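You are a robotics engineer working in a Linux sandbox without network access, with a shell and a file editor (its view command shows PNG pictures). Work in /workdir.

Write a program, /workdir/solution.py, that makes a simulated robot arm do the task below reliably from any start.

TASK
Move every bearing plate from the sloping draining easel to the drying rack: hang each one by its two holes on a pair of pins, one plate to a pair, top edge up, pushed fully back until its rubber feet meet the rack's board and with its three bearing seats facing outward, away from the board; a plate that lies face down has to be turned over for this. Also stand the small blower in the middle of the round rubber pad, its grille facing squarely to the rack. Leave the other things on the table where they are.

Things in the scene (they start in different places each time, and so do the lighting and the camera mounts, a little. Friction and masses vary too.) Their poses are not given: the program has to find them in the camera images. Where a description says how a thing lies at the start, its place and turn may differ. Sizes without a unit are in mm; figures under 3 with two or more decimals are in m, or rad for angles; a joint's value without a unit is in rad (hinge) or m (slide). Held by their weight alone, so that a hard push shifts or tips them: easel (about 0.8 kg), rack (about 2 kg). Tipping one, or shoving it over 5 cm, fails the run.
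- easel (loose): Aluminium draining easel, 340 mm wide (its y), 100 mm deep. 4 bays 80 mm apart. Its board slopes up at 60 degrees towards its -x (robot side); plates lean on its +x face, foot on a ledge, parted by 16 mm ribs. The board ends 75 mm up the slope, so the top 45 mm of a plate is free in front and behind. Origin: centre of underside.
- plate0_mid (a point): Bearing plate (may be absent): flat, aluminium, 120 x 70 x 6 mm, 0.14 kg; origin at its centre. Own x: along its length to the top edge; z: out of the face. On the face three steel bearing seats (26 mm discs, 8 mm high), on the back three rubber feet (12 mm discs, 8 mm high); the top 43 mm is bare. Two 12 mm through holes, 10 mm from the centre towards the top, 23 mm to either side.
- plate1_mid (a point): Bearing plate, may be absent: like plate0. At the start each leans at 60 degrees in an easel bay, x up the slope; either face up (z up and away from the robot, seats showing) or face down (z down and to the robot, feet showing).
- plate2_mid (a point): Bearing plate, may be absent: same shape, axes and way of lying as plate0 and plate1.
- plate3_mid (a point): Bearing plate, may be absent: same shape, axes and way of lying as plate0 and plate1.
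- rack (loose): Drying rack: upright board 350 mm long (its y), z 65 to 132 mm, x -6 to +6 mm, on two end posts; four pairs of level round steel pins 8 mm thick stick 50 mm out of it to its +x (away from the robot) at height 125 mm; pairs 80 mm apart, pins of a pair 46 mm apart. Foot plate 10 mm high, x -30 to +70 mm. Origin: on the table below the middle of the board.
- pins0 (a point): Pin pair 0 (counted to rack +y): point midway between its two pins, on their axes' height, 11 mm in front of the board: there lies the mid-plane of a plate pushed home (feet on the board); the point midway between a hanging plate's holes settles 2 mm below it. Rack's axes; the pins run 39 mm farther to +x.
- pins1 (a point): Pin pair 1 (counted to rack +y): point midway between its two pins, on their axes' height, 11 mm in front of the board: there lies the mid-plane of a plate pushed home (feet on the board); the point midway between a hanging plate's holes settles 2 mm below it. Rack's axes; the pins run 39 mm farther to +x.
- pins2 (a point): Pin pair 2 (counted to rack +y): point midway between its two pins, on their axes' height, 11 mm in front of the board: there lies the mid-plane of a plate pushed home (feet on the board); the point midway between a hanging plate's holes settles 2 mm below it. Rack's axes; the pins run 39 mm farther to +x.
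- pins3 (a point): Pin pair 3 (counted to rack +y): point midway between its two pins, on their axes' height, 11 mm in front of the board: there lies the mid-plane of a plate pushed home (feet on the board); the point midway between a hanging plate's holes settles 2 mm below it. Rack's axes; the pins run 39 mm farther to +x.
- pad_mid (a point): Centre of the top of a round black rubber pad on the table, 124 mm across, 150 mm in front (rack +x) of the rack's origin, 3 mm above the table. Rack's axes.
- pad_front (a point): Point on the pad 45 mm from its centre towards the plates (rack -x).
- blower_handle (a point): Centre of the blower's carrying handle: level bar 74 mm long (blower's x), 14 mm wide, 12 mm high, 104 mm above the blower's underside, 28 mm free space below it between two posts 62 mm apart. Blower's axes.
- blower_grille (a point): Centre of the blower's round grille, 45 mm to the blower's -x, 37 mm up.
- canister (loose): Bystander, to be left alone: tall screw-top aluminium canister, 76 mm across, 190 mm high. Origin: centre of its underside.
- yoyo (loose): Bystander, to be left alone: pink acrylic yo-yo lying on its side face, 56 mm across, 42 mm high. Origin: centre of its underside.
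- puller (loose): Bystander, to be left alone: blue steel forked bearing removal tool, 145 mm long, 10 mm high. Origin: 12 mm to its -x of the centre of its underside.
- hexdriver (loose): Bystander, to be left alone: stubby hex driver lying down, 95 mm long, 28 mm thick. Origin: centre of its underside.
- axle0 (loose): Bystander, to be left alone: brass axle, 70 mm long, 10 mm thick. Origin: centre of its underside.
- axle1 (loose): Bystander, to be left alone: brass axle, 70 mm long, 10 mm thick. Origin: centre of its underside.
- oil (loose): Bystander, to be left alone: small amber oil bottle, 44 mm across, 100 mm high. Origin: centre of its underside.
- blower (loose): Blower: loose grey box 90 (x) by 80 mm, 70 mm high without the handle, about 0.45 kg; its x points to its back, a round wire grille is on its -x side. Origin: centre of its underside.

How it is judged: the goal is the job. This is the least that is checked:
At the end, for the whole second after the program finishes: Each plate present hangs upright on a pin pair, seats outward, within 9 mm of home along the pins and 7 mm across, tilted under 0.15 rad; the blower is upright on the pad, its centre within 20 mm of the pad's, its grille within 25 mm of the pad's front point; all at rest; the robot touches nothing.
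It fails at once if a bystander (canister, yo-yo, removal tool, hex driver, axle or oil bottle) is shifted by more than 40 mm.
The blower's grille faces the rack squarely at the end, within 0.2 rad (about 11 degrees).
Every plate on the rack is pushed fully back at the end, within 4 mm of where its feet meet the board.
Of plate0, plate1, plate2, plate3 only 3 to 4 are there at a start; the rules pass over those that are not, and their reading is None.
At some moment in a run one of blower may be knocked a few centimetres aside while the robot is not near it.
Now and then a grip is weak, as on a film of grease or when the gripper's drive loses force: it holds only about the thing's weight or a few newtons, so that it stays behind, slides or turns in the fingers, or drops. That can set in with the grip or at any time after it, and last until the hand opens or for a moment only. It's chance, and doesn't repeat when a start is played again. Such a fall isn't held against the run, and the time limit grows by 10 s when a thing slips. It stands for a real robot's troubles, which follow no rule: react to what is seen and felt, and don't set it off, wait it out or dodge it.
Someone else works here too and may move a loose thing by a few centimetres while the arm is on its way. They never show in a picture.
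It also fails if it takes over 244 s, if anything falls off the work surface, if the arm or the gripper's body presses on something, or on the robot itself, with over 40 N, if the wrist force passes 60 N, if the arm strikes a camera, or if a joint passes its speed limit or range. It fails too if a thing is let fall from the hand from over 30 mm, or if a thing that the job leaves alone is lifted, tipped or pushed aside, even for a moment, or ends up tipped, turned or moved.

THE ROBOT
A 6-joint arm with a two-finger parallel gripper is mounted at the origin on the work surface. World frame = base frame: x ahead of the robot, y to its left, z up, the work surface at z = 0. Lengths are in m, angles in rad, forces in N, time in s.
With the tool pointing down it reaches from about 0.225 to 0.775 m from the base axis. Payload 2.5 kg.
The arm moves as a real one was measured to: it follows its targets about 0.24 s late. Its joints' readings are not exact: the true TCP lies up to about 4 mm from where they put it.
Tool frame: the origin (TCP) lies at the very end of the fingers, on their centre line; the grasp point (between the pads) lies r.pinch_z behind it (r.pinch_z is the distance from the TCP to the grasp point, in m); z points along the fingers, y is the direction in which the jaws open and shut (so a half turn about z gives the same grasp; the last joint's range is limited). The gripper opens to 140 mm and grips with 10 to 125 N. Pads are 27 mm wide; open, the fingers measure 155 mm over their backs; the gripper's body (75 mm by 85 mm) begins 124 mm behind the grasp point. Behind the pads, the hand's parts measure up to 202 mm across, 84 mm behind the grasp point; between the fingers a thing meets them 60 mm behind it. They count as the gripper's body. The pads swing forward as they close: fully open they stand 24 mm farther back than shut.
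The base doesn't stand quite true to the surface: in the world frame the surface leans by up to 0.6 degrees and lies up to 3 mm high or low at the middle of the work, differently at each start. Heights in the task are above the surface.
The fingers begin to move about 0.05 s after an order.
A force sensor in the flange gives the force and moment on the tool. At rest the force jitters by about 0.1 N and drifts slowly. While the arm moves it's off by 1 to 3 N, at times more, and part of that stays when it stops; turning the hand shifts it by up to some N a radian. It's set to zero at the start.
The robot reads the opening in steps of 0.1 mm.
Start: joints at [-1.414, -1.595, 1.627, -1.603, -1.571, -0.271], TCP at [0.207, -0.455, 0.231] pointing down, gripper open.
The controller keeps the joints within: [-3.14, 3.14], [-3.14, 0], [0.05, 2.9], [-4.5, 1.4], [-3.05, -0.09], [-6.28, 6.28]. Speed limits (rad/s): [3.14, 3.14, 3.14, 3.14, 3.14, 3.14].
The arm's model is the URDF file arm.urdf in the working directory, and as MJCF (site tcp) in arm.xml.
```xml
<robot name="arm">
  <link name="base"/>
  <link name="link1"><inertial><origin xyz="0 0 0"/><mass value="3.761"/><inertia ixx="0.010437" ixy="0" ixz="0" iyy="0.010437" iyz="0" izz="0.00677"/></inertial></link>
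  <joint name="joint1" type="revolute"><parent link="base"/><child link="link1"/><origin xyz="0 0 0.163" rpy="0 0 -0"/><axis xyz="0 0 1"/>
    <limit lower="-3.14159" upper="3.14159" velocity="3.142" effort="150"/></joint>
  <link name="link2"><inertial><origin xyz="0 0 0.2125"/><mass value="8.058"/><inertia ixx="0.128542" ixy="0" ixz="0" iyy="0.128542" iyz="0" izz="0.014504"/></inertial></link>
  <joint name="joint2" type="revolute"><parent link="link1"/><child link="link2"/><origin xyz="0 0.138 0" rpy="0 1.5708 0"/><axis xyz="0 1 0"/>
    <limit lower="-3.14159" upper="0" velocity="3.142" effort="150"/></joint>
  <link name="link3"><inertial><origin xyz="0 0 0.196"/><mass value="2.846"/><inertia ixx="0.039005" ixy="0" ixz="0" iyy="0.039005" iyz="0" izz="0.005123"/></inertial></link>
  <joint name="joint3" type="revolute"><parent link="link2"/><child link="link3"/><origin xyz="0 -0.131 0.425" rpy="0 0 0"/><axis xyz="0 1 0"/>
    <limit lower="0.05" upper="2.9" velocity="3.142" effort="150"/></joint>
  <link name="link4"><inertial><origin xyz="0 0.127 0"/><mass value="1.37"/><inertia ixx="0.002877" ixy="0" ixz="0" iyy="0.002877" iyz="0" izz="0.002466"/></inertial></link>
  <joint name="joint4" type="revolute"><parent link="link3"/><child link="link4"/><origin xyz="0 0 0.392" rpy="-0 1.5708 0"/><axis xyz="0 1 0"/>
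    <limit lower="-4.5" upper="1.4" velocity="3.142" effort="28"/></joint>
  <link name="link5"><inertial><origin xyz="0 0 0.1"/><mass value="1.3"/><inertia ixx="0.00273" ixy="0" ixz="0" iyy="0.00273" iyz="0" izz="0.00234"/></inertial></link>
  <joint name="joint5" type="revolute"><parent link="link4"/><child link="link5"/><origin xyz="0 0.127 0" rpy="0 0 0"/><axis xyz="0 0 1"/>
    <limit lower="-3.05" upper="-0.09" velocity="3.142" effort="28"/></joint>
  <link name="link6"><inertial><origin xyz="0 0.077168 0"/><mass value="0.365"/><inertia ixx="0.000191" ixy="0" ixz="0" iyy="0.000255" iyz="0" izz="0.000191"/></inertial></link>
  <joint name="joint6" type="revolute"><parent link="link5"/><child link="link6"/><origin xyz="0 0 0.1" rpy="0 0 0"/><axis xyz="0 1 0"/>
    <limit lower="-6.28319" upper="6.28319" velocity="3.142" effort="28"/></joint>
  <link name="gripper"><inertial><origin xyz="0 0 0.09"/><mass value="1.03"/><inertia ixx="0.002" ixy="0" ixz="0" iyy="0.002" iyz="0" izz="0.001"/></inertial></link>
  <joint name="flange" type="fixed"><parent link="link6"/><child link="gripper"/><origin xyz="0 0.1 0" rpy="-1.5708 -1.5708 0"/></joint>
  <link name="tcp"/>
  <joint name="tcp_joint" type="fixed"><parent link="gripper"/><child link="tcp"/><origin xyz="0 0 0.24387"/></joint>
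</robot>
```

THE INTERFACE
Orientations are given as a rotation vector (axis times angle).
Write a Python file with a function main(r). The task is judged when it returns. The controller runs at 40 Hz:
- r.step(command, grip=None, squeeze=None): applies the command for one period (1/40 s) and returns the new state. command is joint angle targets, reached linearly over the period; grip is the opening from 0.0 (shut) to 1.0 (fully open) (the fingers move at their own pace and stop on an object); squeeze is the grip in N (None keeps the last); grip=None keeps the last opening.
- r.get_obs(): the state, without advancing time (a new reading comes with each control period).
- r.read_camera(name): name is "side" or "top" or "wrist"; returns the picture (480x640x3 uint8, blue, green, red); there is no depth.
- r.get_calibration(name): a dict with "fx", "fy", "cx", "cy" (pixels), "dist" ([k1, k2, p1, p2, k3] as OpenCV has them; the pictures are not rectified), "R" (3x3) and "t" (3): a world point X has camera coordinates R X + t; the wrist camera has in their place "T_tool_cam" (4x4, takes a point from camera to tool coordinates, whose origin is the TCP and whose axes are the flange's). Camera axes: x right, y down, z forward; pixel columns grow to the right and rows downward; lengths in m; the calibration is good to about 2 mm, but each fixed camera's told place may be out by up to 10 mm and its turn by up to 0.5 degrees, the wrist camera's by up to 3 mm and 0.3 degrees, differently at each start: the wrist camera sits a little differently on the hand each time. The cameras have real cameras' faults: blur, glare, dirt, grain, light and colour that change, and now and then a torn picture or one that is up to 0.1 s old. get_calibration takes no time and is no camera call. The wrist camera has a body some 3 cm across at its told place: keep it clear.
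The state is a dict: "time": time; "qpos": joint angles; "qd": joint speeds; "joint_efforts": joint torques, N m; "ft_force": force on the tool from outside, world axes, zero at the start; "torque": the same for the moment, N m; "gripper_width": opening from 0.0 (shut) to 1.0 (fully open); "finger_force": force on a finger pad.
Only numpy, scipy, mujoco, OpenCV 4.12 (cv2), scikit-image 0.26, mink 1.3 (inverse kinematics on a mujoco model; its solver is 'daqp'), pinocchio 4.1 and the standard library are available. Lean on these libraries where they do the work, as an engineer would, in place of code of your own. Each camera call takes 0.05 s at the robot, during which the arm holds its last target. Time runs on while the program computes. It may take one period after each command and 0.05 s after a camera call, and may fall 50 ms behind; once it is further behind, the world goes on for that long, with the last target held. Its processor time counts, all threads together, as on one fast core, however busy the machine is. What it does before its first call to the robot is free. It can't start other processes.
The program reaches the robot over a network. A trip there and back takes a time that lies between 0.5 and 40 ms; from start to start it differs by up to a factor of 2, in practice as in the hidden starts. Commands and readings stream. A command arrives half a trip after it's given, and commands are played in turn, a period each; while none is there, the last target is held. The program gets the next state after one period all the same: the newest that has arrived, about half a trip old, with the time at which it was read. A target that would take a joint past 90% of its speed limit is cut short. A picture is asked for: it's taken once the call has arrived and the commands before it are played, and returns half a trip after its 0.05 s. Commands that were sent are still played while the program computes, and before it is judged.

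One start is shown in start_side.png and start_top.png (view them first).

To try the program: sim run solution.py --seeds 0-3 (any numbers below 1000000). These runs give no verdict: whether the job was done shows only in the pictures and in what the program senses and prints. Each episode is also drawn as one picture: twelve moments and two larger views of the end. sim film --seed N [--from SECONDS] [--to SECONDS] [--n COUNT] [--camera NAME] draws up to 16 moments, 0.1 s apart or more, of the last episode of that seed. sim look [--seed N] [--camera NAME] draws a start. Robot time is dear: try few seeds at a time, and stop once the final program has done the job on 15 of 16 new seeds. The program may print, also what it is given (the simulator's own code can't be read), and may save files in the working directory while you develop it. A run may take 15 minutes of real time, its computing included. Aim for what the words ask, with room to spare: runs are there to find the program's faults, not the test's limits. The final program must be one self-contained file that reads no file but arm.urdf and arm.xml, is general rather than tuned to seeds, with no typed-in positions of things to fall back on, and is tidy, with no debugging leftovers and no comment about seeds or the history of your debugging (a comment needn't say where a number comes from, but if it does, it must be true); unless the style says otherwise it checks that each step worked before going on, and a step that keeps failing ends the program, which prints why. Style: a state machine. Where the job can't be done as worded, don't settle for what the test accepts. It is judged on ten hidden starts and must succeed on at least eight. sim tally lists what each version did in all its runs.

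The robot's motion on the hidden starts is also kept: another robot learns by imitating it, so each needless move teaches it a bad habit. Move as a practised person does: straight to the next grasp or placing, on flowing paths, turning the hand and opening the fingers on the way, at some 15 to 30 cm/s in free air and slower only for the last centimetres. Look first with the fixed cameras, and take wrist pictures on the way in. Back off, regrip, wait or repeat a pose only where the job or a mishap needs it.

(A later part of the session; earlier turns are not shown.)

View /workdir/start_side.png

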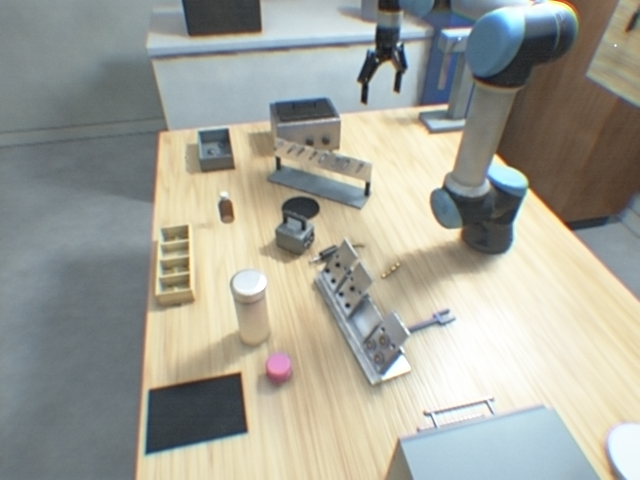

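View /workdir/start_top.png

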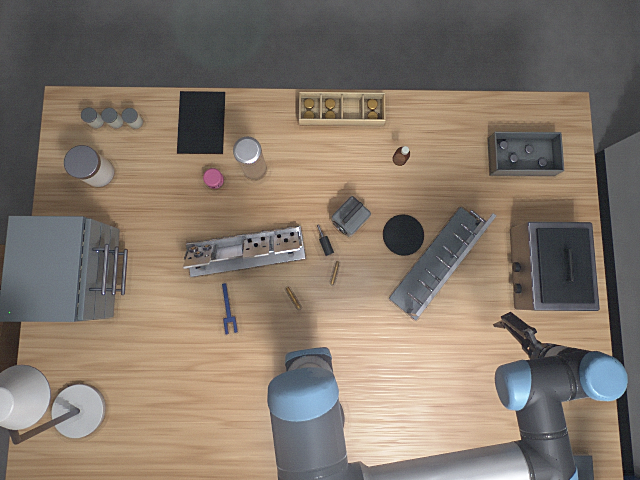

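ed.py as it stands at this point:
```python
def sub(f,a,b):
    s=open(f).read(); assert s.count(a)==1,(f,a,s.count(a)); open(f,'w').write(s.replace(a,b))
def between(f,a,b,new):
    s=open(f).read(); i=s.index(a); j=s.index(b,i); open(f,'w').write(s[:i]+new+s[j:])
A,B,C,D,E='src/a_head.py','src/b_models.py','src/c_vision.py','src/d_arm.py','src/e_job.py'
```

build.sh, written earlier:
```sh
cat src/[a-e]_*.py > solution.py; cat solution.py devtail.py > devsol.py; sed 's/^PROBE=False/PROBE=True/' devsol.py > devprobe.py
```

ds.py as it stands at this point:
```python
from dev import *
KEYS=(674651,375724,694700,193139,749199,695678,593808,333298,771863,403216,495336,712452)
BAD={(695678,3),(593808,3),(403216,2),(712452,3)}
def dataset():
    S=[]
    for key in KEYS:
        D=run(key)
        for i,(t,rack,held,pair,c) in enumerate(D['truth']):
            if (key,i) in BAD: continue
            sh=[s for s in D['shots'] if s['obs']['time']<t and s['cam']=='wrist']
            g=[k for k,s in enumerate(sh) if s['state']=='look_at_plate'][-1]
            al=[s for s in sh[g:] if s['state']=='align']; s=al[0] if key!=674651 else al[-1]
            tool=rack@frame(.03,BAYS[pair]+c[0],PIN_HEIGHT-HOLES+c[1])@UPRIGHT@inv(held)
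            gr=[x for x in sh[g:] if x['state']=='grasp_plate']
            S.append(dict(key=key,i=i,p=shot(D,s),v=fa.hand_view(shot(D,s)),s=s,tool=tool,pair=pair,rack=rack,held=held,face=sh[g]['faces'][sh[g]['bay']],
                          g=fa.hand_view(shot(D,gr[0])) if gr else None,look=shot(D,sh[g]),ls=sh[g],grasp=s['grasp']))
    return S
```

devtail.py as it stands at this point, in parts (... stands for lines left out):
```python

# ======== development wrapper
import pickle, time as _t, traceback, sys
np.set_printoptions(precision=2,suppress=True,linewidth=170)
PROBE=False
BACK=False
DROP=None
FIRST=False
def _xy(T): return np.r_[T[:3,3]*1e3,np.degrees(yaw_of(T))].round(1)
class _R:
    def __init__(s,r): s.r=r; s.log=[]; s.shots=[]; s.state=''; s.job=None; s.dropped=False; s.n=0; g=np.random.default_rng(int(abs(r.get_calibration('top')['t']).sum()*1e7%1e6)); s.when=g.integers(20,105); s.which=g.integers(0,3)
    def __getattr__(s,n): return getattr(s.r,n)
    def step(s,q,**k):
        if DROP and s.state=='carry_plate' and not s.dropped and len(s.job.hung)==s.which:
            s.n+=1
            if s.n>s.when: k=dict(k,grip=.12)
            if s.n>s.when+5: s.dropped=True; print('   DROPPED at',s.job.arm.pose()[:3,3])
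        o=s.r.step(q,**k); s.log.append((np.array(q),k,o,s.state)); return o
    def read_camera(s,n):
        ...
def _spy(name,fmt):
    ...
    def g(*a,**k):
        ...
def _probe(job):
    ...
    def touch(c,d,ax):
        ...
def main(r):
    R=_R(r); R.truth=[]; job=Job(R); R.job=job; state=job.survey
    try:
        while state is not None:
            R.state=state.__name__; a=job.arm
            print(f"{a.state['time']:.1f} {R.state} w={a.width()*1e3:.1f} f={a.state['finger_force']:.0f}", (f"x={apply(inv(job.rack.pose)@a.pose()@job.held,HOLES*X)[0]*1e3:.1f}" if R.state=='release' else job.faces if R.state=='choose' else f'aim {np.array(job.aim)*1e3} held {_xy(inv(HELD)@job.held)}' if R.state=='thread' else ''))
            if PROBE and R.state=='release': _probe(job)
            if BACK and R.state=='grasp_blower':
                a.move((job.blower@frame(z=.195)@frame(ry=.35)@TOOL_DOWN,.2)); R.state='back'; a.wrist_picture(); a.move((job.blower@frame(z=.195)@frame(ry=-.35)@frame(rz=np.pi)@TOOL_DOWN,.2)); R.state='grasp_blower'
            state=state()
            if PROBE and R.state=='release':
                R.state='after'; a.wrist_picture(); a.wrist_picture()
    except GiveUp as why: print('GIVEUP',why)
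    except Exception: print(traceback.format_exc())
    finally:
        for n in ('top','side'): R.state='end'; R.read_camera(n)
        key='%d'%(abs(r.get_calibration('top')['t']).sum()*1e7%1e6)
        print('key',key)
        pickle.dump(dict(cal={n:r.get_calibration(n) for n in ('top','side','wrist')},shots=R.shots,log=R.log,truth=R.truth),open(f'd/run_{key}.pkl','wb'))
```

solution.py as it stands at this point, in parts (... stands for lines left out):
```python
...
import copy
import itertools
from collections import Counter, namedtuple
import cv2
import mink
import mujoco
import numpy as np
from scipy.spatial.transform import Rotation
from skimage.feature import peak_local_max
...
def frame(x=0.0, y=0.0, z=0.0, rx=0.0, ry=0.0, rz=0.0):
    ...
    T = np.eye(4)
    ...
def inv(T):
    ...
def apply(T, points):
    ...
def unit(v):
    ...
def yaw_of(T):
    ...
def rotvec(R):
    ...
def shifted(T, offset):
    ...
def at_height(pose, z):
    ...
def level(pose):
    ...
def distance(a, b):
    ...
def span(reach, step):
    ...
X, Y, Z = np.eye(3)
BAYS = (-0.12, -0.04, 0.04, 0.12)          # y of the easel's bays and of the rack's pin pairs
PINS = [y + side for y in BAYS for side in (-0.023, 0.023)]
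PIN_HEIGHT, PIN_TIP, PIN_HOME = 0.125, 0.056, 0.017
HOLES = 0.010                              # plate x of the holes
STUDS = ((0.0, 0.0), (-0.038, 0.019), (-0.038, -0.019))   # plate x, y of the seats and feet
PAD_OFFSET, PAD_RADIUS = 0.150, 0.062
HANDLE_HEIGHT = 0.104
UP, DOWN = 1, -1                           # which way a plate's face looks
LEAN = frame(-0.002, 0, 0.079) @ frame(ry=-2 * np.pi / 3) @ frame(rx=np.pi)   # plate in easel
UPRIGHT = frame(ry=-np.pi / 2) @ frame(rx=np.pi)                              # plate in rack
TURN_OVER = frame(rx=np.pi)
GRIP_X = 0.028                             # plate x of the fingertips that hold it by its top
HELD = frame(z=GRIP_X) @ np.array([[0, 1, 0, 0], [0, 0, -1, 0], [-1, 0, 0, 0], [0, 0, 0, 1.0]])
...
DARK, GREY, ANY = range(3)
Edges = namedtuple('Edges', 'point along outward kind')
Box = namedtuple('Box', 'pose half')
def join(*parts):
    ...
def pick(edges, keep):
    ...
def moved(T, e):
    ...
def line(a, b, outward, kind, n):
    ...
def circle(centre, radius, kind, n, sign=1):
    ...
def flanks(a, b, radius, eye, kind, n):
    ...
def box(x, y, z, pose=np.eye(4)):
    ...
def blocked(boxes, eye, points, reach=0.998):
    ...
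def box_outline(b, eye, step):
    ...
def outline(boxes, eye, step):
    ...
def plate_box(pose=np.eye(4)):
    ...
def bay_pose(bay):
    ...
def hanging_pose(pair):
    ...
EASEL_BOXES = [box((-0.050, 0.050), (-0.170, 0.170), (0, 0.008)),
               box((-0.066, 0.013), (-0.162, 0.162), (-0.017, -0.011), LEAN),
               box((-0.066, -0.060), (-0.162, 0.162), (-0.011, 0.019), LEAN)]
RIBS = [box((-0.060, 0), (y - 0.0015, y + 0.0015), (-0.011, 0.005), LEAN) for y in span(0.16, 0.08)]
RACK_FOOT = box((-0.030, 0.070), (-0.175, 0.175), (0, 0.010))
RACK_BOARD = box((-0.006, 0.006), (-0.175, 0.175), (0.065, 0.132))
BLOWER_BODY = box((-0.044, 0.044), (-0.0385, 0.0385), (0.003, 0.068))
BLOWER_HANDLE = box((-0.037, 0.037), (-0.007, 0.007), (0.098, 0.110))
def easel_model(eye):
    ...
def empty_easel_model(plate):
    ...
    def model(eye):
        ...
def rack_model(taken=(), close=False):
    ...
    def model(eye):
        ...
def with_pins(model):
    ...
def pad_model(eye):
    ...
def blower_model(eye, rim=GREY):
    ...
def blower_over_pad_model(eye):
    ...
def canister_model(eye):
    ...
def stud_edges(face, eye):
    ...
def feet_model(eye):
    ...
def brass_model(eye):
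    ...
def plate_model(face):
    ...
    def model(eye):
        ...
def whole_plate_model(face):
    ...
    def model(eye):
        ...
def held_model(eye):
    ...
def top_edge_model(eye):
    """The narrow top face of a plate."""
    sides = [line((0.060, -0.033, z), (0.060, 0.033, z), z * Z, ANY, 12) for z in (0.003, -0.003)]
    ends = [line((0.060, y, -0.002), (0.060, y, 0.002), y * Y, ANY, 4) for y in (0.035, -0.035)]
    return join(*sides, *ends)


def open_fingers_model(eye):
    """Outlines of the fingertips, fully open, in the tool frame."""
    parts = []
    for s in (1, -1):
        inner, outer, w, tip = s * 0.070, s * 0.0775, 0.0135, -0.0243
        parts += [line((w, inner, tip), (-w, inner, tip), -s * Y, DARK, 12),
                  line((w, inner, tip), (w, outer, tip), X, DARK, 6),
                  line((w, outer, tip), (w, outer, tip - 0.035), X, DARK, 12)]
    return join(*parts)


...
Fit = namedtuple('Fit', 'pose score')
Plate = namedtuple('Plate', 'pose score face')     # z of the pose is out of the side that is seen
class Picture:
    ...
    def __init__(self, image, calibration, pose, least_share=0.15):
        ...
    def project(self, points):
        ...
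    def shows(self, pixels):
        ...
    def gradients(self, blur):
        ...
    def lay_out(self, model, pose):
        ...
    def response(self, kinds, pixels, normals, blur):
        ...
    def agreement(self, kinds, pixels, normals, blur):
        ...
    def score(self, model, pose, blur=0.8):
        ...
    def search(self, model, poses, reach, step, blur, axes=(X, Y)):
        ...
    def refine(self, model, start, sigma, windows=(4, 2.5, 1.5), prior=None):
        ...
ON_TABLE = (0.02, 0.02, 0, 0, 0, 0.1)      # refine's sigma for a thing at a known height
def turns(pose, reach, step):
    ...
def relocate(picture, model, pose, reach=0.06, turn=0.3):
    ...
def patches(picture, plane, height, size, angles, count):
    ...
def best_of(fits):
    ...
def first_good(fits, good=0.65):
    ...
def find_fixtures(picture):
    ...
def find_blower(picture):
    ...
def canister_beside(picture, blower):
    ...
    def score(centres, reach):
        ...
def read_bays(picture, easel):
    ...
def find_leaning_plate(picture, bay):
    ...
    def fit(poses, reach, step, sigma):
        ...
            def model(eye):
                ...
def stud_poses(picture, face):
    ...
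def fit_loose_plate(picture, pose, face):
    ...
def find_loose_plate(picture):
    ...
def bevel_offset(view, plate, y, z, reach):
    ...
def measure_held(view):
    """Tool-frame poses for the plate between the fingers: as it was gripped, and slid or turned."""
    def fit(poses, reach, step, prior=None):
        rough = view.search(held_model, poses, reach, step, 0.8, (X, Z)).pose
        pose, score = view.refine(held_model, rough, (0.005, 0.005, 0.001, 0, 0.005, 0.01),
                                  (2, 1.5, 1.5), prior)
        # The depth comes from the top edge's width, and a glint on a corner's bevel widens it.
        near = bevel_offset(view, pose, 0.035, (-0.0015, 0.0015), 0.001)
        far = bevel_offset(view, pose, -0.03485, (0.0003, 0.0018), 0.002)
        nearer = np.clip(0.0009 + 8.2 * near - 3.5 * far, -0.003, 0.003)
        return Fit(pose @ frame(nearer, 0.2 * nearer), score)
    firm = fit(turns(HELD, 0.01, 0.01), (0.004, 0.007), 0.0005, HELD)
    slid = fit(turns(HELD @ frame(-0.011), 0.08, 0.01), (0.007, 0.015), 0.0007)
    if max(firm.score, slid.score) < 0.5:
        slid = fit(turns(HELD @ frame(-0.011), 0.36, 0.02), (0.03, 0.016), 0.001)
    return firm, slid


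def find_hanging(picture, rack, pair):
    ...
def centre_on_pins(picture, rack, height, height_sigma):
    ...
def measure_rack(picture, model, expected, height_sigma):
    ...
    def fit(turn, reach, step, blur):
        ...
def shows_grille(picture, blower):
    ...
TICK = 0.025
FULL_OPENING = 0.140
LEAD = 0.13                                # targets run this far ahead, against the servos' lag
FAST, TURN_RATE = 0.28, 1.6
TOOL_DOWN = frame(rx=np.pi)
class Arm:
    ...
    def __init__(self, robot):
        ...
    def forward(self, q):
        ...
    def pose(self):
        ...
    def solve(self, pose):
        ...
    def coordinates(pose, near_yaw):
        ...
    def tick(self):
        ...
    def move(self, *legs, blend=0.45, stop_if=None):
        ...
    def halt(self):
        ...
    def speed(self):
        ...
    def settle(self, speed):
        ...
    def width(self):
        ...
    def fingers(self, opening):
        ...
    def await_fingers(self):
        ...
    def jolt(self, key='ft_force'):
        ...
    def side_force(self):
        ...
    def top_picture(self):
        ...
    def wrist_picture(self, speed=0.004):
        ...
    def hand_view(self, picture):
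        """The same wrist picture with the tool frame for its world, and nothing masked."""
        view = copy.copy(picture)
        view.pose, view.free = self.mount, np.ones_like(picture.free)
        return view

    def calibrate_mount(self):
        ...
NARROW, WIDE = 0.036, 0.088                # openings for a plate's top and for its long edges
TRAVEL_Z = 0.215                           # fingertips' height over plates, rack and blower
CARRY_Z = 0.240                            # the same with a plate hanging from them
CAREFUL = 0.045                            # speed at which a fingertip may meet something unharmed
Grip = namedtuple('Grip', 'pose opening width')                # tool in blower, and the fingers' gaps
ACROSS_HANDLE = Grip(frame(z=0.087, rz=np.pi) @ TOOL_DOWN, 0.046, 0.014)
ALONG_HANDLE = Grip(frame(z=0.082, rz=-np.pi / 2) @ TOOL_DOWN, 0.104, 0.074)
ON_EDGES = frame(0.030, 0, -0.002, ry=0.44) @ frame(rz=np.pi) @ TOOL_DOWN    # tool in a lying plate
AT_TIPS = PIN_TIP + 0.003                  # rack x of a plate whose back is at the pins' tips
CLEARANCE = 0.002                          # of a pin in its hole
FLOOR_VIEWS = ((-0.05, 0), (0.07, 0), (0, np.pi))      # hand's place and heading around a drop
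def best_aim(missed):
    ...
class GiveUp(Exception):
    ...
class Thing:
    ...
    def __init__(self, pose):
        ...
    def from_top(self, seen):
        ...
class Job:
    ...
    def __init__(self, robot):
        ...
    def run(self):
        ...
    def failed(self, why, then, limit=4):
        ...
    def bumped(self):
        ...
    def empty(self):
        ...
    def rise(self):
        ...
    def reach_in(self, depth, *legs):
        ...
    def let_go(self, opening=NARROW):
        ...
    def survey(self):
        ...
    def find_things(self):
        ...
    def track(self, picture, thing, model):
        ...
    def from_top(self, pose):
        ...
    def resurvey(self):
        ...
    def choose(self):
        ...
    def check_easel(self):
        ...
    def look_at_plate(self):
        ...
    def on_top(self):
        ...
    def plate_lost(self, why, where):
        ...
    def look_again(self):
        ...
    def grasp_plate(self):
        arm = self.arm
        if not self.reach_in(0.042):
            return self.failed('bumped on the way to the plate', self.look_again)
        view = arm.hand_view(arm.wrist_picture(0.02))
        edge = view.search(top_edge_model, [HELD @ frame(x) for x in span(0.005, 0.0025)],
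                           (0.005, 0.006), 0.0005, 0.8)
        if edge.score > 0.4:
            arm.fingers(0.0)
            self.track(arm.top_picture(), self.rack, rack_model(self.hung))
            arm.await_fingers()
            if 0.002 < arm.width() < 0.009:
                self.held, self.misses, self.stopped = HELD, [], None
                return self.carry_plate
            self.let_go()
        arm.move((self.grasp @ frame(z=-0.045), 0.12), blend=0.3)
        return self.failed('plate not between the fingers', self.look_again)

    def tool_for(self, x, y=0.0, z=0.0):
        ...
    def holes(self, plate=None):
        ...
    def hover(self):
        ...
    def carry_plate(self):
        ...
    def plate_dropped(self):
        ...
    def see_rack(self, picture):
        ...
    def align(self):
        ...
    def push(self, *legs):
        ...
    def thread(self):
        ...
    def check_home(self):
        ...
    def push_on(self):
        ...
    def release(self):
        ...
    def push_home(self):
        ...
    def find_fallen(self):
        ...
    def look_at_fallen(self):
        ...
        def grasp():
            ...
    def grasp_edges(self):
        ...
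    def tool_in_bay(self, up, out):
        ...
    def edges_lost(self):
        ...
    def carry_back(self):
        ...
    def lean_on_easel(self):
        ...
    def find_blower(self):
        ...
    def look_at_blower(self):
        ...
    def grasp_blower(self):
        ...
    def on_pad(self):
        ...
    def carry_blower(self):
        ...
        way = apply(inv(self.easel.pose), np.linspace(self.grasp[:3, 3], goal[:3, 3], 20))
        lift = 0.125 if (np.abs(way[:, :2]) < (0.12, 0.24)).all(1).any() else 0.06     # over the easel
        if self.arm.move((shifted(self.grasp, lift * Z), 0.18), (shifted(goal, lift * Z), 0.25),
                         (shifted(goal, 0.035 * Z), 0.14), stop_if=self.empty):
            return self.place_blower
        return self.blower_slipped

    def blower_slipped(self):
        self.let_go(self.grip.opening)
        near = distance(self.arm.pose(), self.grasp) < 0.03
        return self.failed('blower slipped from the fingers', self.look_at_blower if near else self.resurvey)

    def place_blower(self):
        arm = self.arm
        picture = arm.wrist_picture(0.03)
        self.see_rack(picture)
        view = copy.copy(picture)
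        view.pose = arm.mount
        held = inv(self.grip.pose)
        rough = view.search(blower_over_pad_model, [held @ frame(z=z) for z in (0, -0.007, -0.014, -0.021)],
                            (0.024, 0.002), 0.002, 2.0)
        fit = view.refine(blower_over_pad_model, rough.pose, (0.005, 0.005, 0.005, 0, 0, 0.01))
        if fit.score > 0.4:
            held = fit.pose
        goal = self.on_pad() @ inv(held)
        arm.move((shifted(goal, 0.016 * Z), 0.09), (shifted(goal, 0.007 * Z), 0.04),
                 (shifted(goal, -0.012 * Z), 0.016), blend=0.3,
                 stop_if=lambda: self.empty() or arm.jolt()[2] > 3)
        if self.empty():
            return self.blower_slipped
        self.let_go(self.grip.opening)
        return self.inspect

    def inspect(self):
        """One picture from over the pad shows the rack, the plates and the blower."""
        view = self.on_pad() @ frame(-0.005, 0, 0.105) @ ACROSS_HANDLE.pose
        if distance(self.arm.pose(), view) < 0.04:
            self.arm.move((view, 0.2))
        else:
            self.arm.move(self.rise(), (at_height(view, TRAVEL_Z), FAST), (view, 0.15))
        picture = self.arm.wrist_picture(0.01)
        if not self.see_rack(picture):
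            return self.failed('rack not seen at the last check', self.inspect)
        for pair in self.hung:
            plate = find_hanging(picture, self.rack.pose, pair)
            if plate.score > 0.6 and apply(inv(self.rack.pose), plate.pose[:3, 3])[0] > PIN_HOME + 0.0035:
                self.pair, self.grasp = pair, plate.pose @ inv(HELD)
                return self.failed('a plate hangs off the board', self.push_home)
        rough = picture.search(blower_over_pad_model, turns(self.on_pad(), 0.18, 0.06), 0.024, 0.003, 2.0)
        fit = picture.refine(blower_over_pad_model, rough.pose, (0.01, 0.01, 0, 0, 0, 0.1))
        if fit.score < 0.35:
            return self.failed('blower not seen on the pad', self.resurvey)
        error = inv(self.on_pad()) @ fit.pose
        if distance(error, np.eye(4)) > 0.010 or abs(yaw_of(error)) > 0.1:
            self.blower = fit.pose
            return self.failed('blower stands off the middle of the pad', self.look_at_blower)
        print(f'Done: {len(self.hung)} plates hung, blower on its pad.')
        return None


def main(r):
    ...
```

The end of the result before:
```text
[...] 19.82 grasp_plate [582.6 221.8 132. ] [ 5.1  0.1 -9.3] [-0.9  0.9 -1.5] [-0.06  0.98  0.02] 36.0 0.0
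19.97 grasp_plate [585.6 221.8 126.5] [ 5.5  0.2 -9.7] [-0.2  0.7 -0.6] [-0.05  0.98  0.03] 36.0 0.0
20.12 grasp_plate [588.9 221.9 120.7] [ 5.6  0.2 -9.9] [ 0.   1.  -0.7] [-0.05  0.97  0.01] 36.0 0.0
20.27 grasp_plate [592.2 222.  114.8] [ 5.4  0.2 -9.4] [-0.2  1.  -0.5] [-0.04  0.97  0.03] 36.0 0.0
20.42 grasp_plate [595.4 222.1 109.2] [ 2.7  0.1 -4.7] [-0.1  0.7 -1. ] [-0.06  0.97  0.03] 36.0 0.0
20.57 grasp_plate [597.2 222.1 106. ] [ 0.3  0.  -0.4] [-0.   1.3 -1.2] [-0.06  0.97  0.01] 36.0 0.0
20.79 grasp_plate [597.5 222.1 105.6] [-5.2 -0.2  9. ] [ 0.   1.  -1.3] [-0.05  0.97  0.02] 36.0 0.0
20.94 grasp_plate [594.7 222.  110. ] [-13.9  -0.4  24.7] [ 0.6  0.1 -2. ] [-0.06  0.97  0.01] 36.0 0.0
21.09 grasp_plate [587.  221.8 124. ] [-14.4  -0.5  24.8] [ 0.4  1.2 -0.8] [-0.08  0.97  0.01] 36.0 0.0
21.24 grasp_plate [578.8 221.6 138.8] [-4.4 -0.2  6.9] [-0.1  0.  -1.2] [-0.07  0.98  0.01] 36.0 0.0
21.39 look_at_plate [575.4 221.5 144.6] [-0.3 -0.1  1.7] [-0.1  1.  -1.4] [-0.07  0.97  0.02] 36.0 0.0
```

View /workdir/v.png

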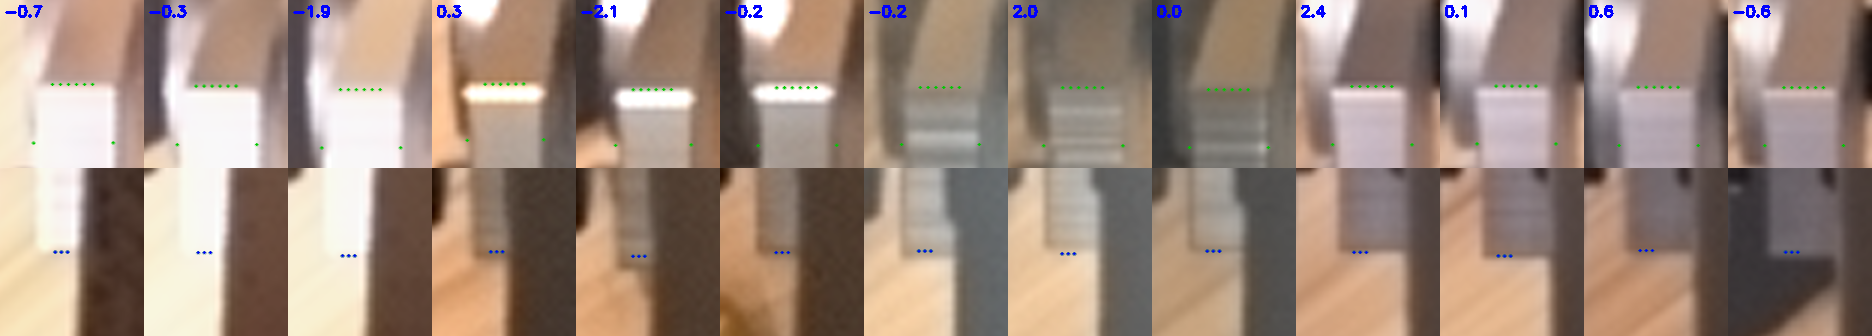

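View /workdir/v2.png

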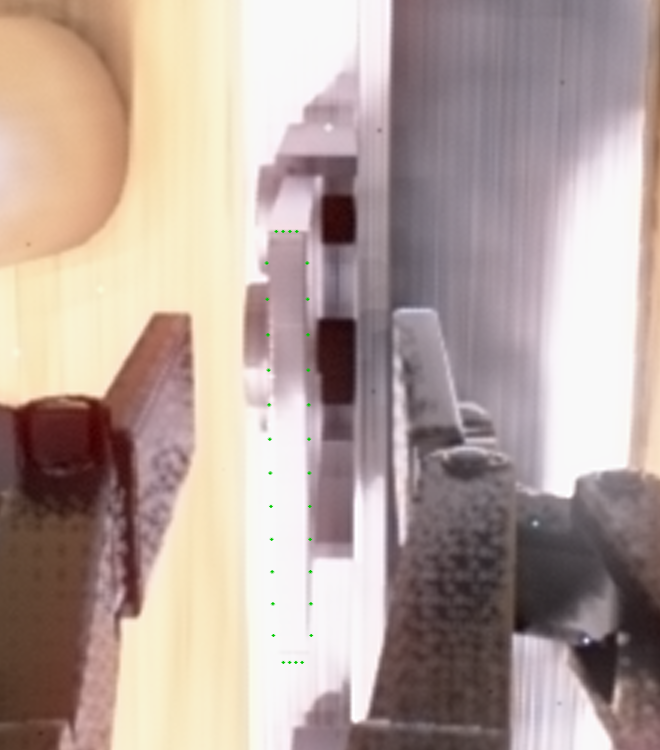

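```bash
cd /workdir; sed -i 's/^KEYS=(/KEYS=(475589,418343,459171,419574,/; s/^BAD={/BAD={(419574,1),/; s/s=al\[0\] if key!=674651 else al\[-1\]/s=al[0] if key not in(674651,418343) else al[-1]/' ds.py; python3 -c "
import pickle; p=pickle.load(open('d/pz.pkl','rb')); print(type(p),len(p))"; cat > t5.py <<'E'
from ds import *
def feet(eye,which=(0,1,2),sole=True):
    P=[]
    for i in which:
        x,y=STUDS[i]
        P.append(flanks((x,y,-.005),(x,y,-.0098),.006,eye,DARK,5))
        if sole: P.append(line((x,y-.004,-.011),(x,y+.004,-.011),-Z,DARK,4))
    return join(*P)
def gm(eye): return join(top_edge_model(eye),feet(eye))
S=dataset(); I=[]; rows=[]
for d in S:
    g=d['g']
    if g is None: continue
    r=g.search(gm,[HELD@frame(x) for x in span(.005,.0025)],(.005,.006),.0005,.8)
    old=g.search(top_edge_model,[HELD@frame(x) for x in span(.005,.0025)],(.005,.006),.0005,.8).score
    off=max(g.search(gm,[HELD@frame(x,0,z) for x in span(.005,.0025)],(.005,.006),.0005,.8).score for z in (-.022,.022))
    f=g.refine(gm,r.pose,(.005,.005,.005,.01,.01,.01),(2,1.5,1.5))
    f2=g.refine(lambda e:join(feet(e),pick(top_edge_model(e),np.abs(top_edge_model(e).outward[:,2])>.5)),f.pose,(.005,.005,.005,.01,.01,.005),(1.5,1.5),HELD)
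    firm,slid=measure_held(d['v'])
    rk=measure_rack(d['p'],rack_model(d['s']['hung'],close=True),d['rack'],.004).pose
    hole=lambda h:apply(inv(rk)@d['tool']@h,HOLES*X)[2]-PIN_HEIGHT
    hole0=apply(inv(d['rack'])@d['tool']@firm.pose,HOLES*X)[2]-PIN_HEIGHT
    dep=lambda T:apply(inv(HELD),T[:3,3])[0]*1e3
    rows.append((d['key'],d['i'],old,r.score,off,dep(firm.pose),dep(f.pose),dep(f2.pose),dep(firm.pose)-hole(firm.pose)*1e3,hole(firm.pose)*1e3,hole0*1e3))
    print(*['%.2f'%a for a in rows[-1]])
    g.image=d['g'].image
    if len(I)<16: I.append(draw(g,[(gm,f.pose)],4,(270,200,340,380)))
cv2.imwrite('v.png',grid(I,8)); pickle.dump(np.array(rows),open('d/rows.pkl','wb'))
E
python3 t5.py
```

View /workdir/v.png

```text
<class 'list'> 42
475589.00 0.00 0.59 0.69 0.23 1.63 -4.50 -3.18 1.95 -0.32 -0.71
475589.00 1.00 0.41 0.56 0.24 1.59 -4.76 -4.20 2.19 -0.61 0.30
475589.00 2.00 0.48 0.60 0.27 -0.57 -1.88 -2.95 3.00 -3.57 -2.15
418343.00 0.00 0.75 0.70 0.32 -7.71 -5.85 -6.96 -7.58 -0.13 0.29
418343.00 1.00 0.45 0.59 0.23 -9.25 -5.91 -4.02 -7.86 -1.39 -2.09
418343.00 2.00 0.64 0.66 0.24 -2.66 -1.17 -2.79 -1.29 -1.36 -1.29
459171.00 0.00 0.76 0.71 0.20 -4.73 -3.53 -6.18 -1.74 -2.98 -1.36
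459171.00 1.00 0.70 0.69 0.24 0.52 -1.72 -2.83 -0.96 1.49 2.07
459171.00 2.00 0.58 0.41 0.24 -1.24 -3.32 -2.13 -0.56 -0.68 -0.66
419574.00 0.00 0.80 0.74 0.28 1.38 -2.93 -1.88 -0.93 2.31 2.40
419574.00 2.00 0.59 0.59 0.22 0.93 -3.86 -3.35 1.03 -0.10 0.95
419574.00 3.00 0.53 0.55 0.21 -0.48 -4.73 -3.36 0.66 -1.14 -0.78
749199.00 0.00 0.92 0.77 0.26 -1.97 -3.14 -5.38 -2.66 0.69 2.39
749199.00 1.00 0.74 0.66 0.28 -2.83 -6.55 -7.12 -3.85 1.02 2.79
749199.00 2.00 0.87 0.77 0.30 -4.58 -4.19 -7.10 -8.95 4.37 5.76
749199.00 3.00 0.77 0.61 0.35 -3.01 -6.37 -7.23 -5.16 2.15 2.44
695678.00 0.00 0.73 0.62 0.24 -0.80 -0.35 -2.49 -0.94 0.14 1.00
695678.00 1.00 0.75 0.66 0.27 0.68 -1.52 -6.12 0.74 -0.06 1.90
695678.00 2.00 0.77 0.69 0.29 -0.23 -0.38 -4.11 1.35 -1.59 0.16
593808.00 0.00 0.81 0.65 0.19 -5.99 -6.60 -2.95 -5.13 -0.86 1.38
593808.00 1.00 0.71 0.61 0.20 -6.06 -6.74 -7.38 -6.03 -0.02 1.65
593808.00 2.00 0.63 0.69 0.28 -6.20 -7.25 -8.27 -4.22 -1.98 0.04
333298.00 0.00 0.62 0.64 0.37 -2.32 -4.37 -5.08 -3.21 0.89 0.78
333298.00 1.00 0.57 0.61 0.29 -3.05 -3.75 -7.07 -5.30 2.25 1.95
333298.00 2.00 0.58 0.63 0.34 -3.59 -2.07 -3.43 -4.08 0.48 0.12
771863.00 0.00 0.77 0.80 0.28 -2.25 -2.44 -7.16 -1.34 -0.91 0.28
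771863.00 1.00 0.65 0.65 0.26 -2.21 -2.93 -4.74 -2.26 0.05 0.79
771863.00 2.00 0.71 0.73 0.32 -0.85 -1.58 -5.46 0.98 -1.83 1.00
771863.00 3.00 0.82 0.72 0.24 -1.69 -1.91 -3.65 -1.57 -0.12 0.14
403216.00 0.00 0.53 0.53 0.23 -2.88 -3.19 -3.81 -4.98 2.10 2.17
403216.00 1.00 0.60 0.58 0.25 -3.22 -5.23 -5.60 -4.43 1.21 1.98
403216.00 3.00 0.60 0.62 0.28 -5.10 -4.12 -7.98 -5.98 0.89 1.78
495336.00 0.00 0.53 0.58 0.23 -4.63 -6.80 -6.74 -5.81 1.18 2.35
495336.00 1.00 0.60 0.60 0.27 -4.38 -9.21 -7.04 -6.65 2.28 1.05
495336.00 2.00 0.51 0.59 0.21 -3.84 -7.11 -6.30 -4.69 0.85 1.01
495336.00 3.00 0.63 0.63 0.27 -2.05 -6.55 -7.19 -5.10 3.04 4.26
712452.00 0.00 0.92 0.79 0.29 -0.61 -1.97 -5.21 0.33 -0.94 0.61
712452.00 1.00 0.81 0.68 0.32 -1.63 -1.36 -4.99 -1.54 -0.09 1.26
712452.00 2.00 0.90 0.79 0.29 -1.39 -2.47 -4.92 -1.18 -0.20 1.68
```

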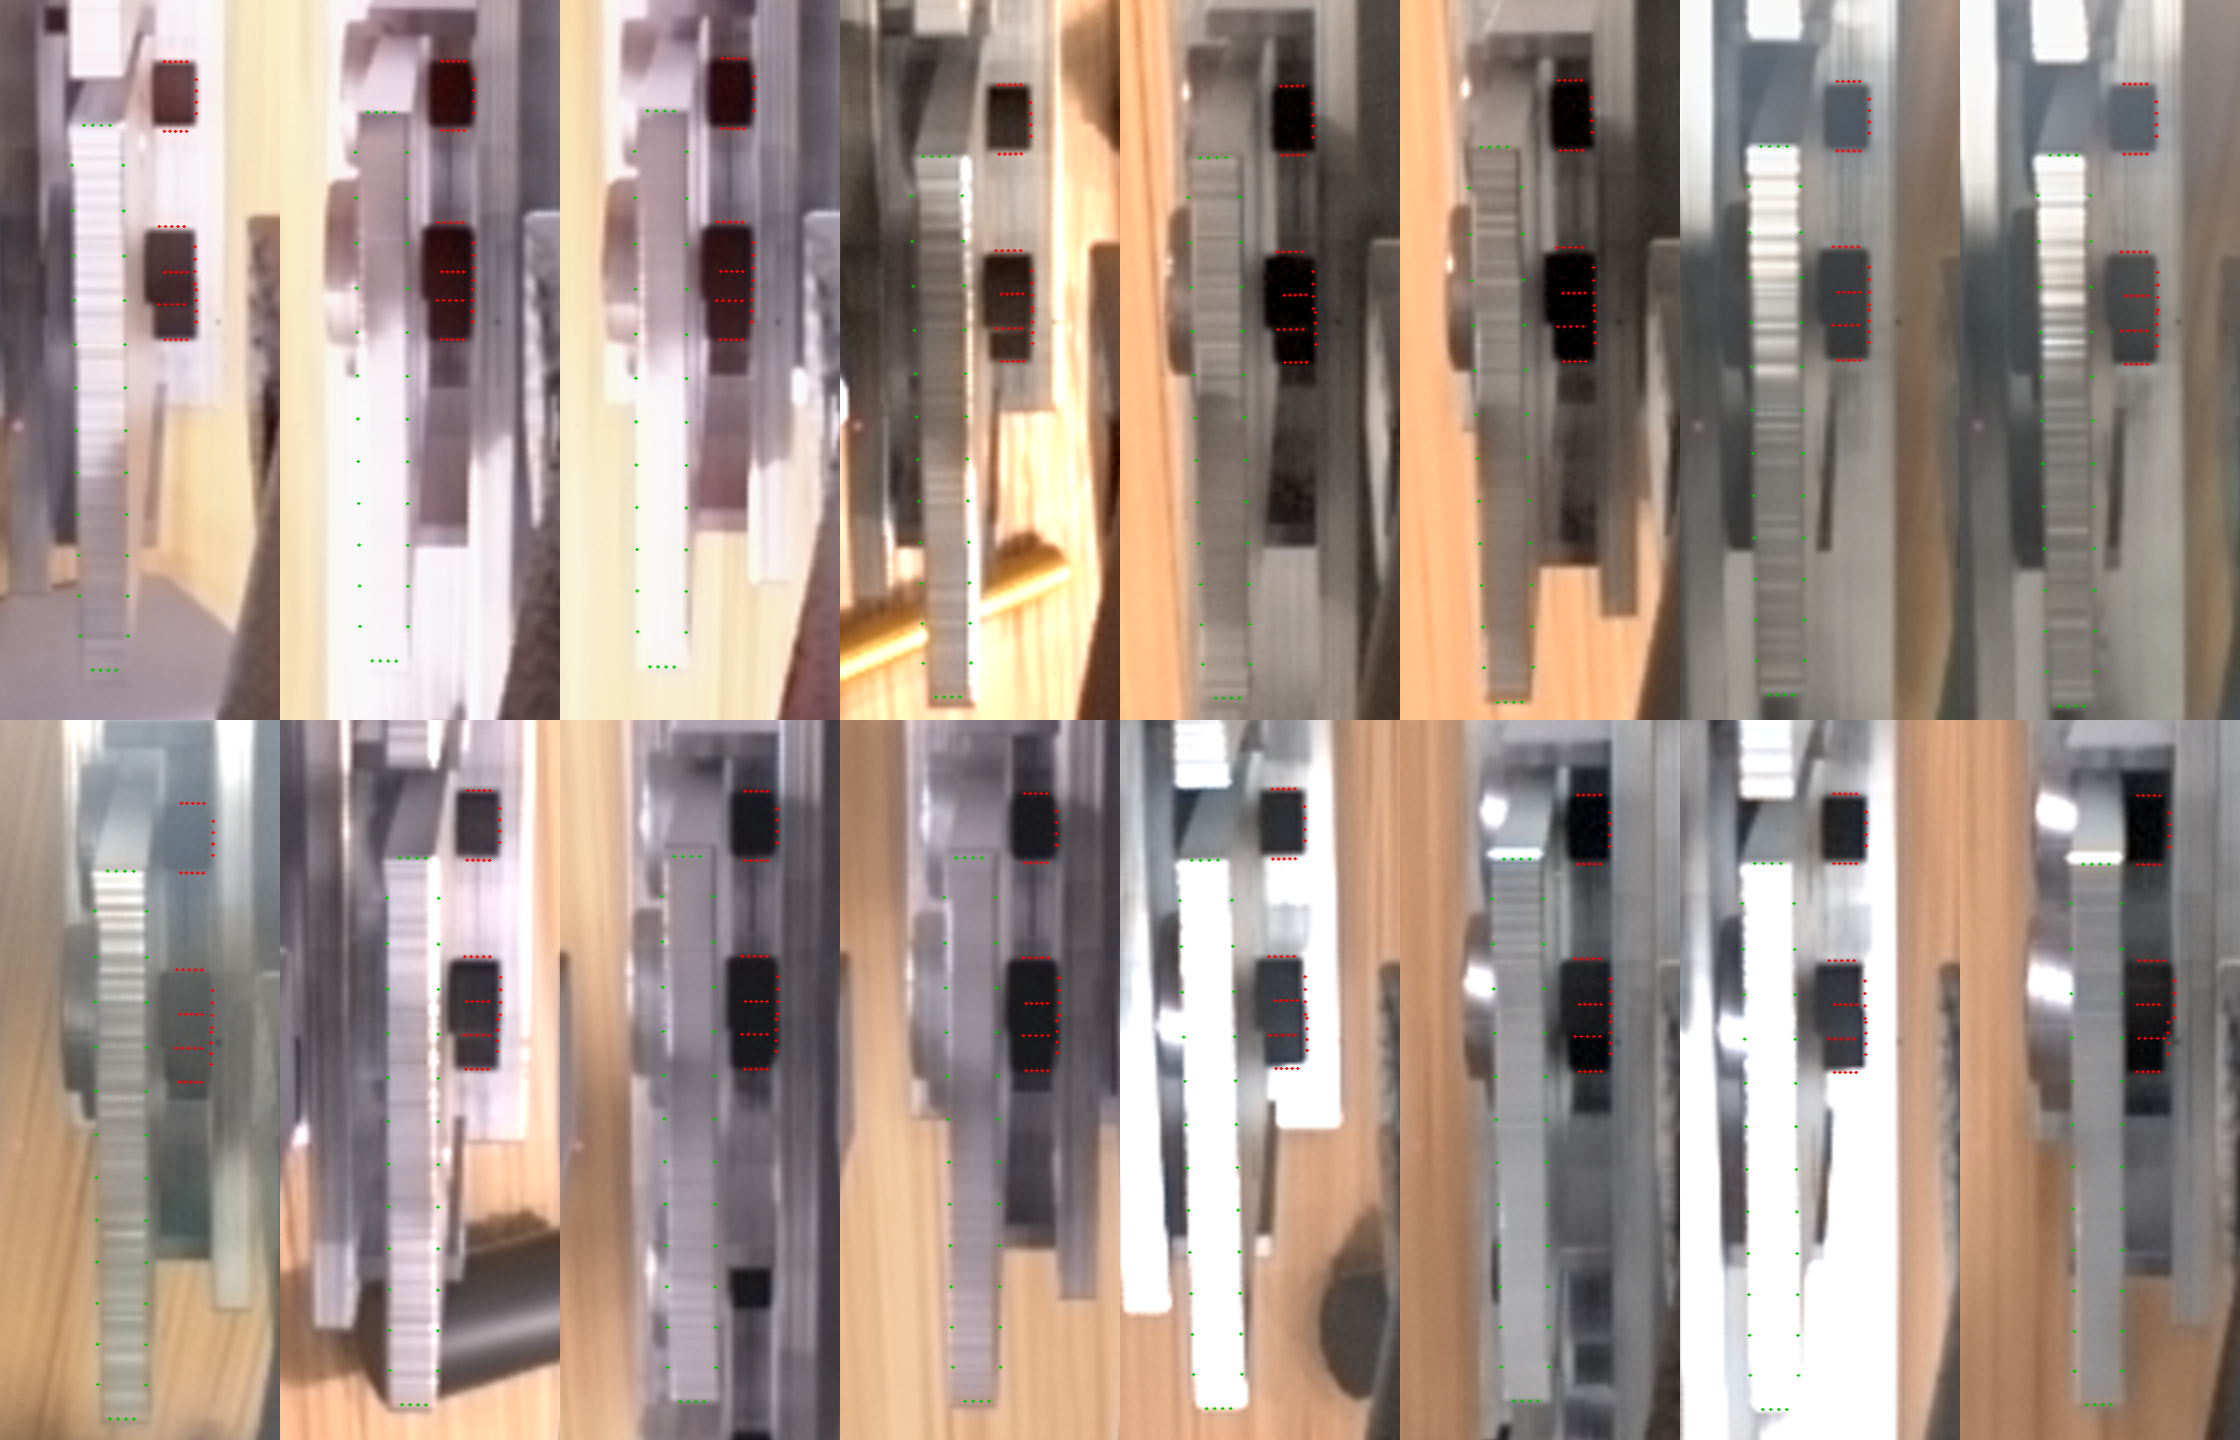

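```bash
cd /workdir; python3 - <<'E'
from ed import *
sub(B,"def open_fingers_model(",'''def between_fingers_model(eye):
    """A plate between the open fingers: its top face, and its feet, which glare does not hide."""
    feet = join(*(flanks((x, y, -0.005), (x, y, -0.010), 0.0057, eye, DARK, 5) for x, y in STUDS))
    stud = np.arange(len(feet.kind)) // 10
    clear = (stud == 1) | ((feet.outward[:, 1] > 0) == (stud == 0))      # two feet overlap
    return join(top_edge_model(eye), pick(feet, clear))


def open_fingers_model(''')
sub(E,"view.search(top_edge_model, [HELD","view.search(between_fingers_model, [HELD")
between(C,"    slid = fit(turns(HELD @ frame(-0.011), 0.08","    return firm, slid",'''
    def slipped(turn, step):
        """Lower than gripped, and turned about the pads."""
        return [p @ frame(-0.051) for p in turns(HELD @ frame(0.040), turn, step)]
    slid = fit(slipped(0.08, 0.01), (0.0021, 0.015), 0.0007)
    if max(firm.score, slid.score) < 0.5:
        slid = fit(slipped(0.36, 0.02), (0.015, 0.016), 0.001)
''')
between(E,"    def blower_slipped(","    def place_blower(",'''    def blower_slipped(self):
        self.let_go(self.grip.opening)
        self.blower = at_height(level(self.arm.pose() @ inv(self.grip.pose)), self.blower[2, 3])
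        on_pad = distance(self.blower, self.on_pad()) < 0.02
        return self.failed('blower slipped from the fingers', self.inspect if on_pad else self.look_at_blower)

''')
sub(E,"""        view = copy.copy(picture)
        view.pose = arm.mount
""","""        view = copy.copy(picture)          # as from hand_view, but with the fingers masked
        view.pose = arm.mount
""")
sub(E,"""        if distance(self.arm.pose(), view) < 0.04:
""","""        if distance(self.arm.pose(), view) < 0.04:
""")
T='devtail.py'
sub(T,"        o=s.r.step(q,**k)","""        if FIRST and s.state=='carry_blower' and not s.dropped:
            s.n+=1
            if s.n>s.when//2+8: k=dict(k,grip=.25)
            if s.n>s.when//2+14: s.dropped=True; print('   DROPPED at',s.job.arm.pose()[:3,3])
        o=s.r.step(q,**k)""")
sub(T,"            if PROBE and R.state=='release': _probe(job)\n","""            if PROBE and R.state=='release': _probe(job)
            if FIRST and R.state=='release': a.move((job.tool_for(.026,*job.aim),.05),blend=.2)
            if FIRST and R.state=='choose' and job.hung: state=job.find_blower; R.state='find_blower'
""")
open('build.sh','a').write("sed 's/^FIRST=False/FIRST=True/' devsol.py > devfirst.py\n")
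E
sh build.sh; cat > t5.py <<'E'
from ds import *
a=[];b=[]
for d in dataset():
    g=d['g']
    if g is None: continue
    sc=[g.search(between_fingers_model,[HELD@frame(x,y,z) for x in span(.005,.0025)],(.005,.006),.0005,.8).score for y,z in ((0,0),(0,-.022),(0,.022),(.02,0),(-.02,0))]
    a.append(sc[0]); b.append(max(sc[1:]))
print(np.sort(a)[:6],np.sort(b)[-6:])
for key in (439107,459171,418343):
    D=run(key)
    for s in D['shots']:
        if s['state']=='align' and s['cam']=='wrist':
            print(key,' | '.join('%.2f %s'%(x.score,xy(inv(HELD)@x.pose)) for x in measure_held(fa.hand_view(shot(D,s)))))
E
python3 t5.py;  sim run devfirst.py --seeds 28-30 > out.txt 2>&1; grep -E "^seed|peaks|trying|GIVE|Done|key|Error|DROP|hanging|blower|push_home" out.txt
```

```text
[0.4475 0.567  0.5724 0.5724 0.5992 0.6126] [0.424  0.4497 0.4809 0.4821 0.4942 0.6084]
439107 0.85 [-1.  -0.4  0.2 -0.5] | 0.85 [-1.  -0.3  0.2 -0.6]
439107 0.79 [-0.6 -0.3  0.2 -0.7] | 0.79 [-0.6 -0.3  0.2 -0.7]
439107 0.77 [-1.2 -0.4  0.1 -0.6] | 0.77 [-1.2 -0.4  0.2 -0.7]
439107 0.82 [-1.1 -0.6  0.3 -0.1] | 0.82 [-1.1 -0.6  0.3 -0.1]
439107 0.82 [-0.9 -1.   0.5 -0.7] | 0.81 [-0.7 -0.9  0.5 -0.7]
439107 0.76 [-1.2 -1.   0.5 -0.7] | 0.76 [-1.2 -1.   0.5 -0.7]
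439107 0.76 [-1.2 -1.   0.5 -0.7] | 0.76 [-1.  -0.9  0.5 -0.7]
439107 0.82 [-0.9 -0.5  0.4 -0.9] | 0.81 [-1.1 -0.6  0.4 -0.9]
459171 0.65 [-4.7 -1.   0.4 -0.2] | 0.65 [-4.8 -1.   0.4 -0.2]
459171 0.64 [-3.1 -0.1  0.4  0.4] | 0.63 [-2.9 -0.1  0.5  0.5]
459171 0.64 [-3.6 -0.2  0.4  0.4] | 0.65 [-3.1 -0.6  0.5 -0.3]
459171 0.65 [ 0.5 -0.3  0.  -0.4] | 0.65 [ 0.6 -0.3  0.  -0.4]
459171 0.66 [-1.2  0.  -0.1  0.2] | 0.66 [-1.3  0.  -0.1  0.2]
418343 0.86 [-2.2 -0.9  0.2  0.1] | 0.86 [-2.2 -0.9  0.2  0.1]
418343 0.74 [-7.7 -0.   0.2 -0.7] | 0.74 [-7.7 -0.   0.2 -0.7]
418343 0.82 [-9.3 -0.7  0.3 -0.8] | 0.82 [-9.4 -0.7  0.3 -0.8]
418343 0.80 [-2.7 -0.6  0.1  0.3] | 0.80 [-2.6 -0.6  0.1  0.3]
seed 28: ran (38.24 s, 0.84 s of it while the program computed)
  peaks (forces smoothed over 0.04 s; joint_speed as a share of its limit): {'wrist_N': 14.76, 'joint_speed': 0.57}
          find_blower 0.80 [670.2 178.9   0.   32.5]
    10.9 look_at_blower w=35.5 f=0 
    13.8 grasp_blower w=46.0 f=0 
    15.7 carry_blower w=11.7 f=61 
       DROPPED at [ 0.61 -0.02  0.15]
    17.4 blower_slipped w=0.2 f=0 
    17.7 s: blower slipped from the fingers; trying again
          find_hanging 0.64 26.4
    18.7 s: a plate hangs off the board; trying again
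    18.7 push_home w=46.0 f=0 
          find_hanging 0.45 16.0
    25.1 s: blower not seen on the pad; trying again
    27.6 find_blower w=36.0 f=0 
          find_blower 0.59 [617.   -4.1  -0.   55.6]
    27.6 look_at_blower w=36.0 f=0 
    30.8 grasp_blower w=46.0 f=0 
    32.7 carry_blower w=11.6 f=61 
    34.0 place_blower w=11.6 f=60 
          find_hanging 0.47 16.8
    Done: 1 plates hung, blower on its pad.
    key 785082
seed 29: ran (40.77 s, 0.68 s of it while the program computed)
  peaks (forces smoothed over 0.04 s; joint_speed as a share of its limit): {'wrist_N': 25.34, 'joint_speed': 0.53}
          find_blower 0.82 [594.  110.3  -0.    3.1]
    10.7 look_at_blower w=35.4 f=0 
    13.7 grasp_blower w=46.0 f=0 
    15.6 carry_blower w=11.4 f=61 
       DROPPED at [0.6  0.02 0.15]
    16.9 blower_slipped w=0.1 f=0 
    17.1 s: blower slipped from the fingers; trying again
    17.1 look_at_blower w=45.5 f=0 
    18.3 s: blower not seen from the hand; trying again
    20.9 find_blower w=46.0 f=0 
          find_blower 0.65 [601.9   1.1   0.   19.9]
    20.9 look_at_blower w=46.0 f=0 
    24.0 grasp_blower w=46.0 f=0 
    26.0 s: bumped on the way to the blower; trying again
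    26.0 look_at_blower w=46.0 f=0 
    27.4 grasp_blower w=46.0 f=0 
    29.4 s: bumped on the way to the blower; trying again
    29.4 look_at_blower w=46.0 f=0 
    30.7 grasp_blower w=46.0 f=0 
    32.7 s: bumped on the way to the blower; trying again
    32.7 look_at_blower w=46.0 f=0 
    34.0 grasp_blower w=46.0 f=0 
    36.0 s: bumped on the way to the blower; trying again
    36.0 look_at_blower w=46.0 f=0 
    37.3 grasp_blower w=46.0 f=0 
    GIVEUP bumped on the way to the blower
    key 533272
seed 30: ran (34.33 s, 0.61 s of it while the program computed)
  peaks (forces smoothed over 0.04 s; joint_speed as a share of its limit): {'wrist_N': 12.24, 'joint_speed': 0.7}
          find_blower 0.73 [689.  -31.9   0.   -5.4]
    11.7 look_at_blower w=35.5 f=0 
    14.6 grasp_blower w=46.0 f=0 
    16.5 carry_blower w=11.2 f=61 
       DROPPED at [ 0.6  -0.13  0.14]
    18.2 blower_slipped w=0.1 f=0 
    18.4 s: blower slipped from the fingers; trying again
          find_hanging 0.75 26.7
    19.4 s: a plate hangs off the board; trying again
    19.4 push_home w=46.0 f=0 
          find_hanging 0.51 17.2
    25.8 s: blower stands off the middle of the pad; trying again
    25.8 look_at_blower w=36.0 f=0 
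    26.8 grasp_blower w=46.0 f=0 
    28.7 carry_blower w=11.5 f=62 
    29.8 place_blower w=11.5 f=61 
          find_hanging 0.55 17.3
    Done: 1 plates hung, blower on its pad.
    key 212852
seed 28 drawn, picture: /workdir/pics/film_66_28.png
seed 29 drawn, picture: /workdir/pics/film_66_29.png
seed 30 drawn, picture: /workdir/pics/film_66_30.png
```

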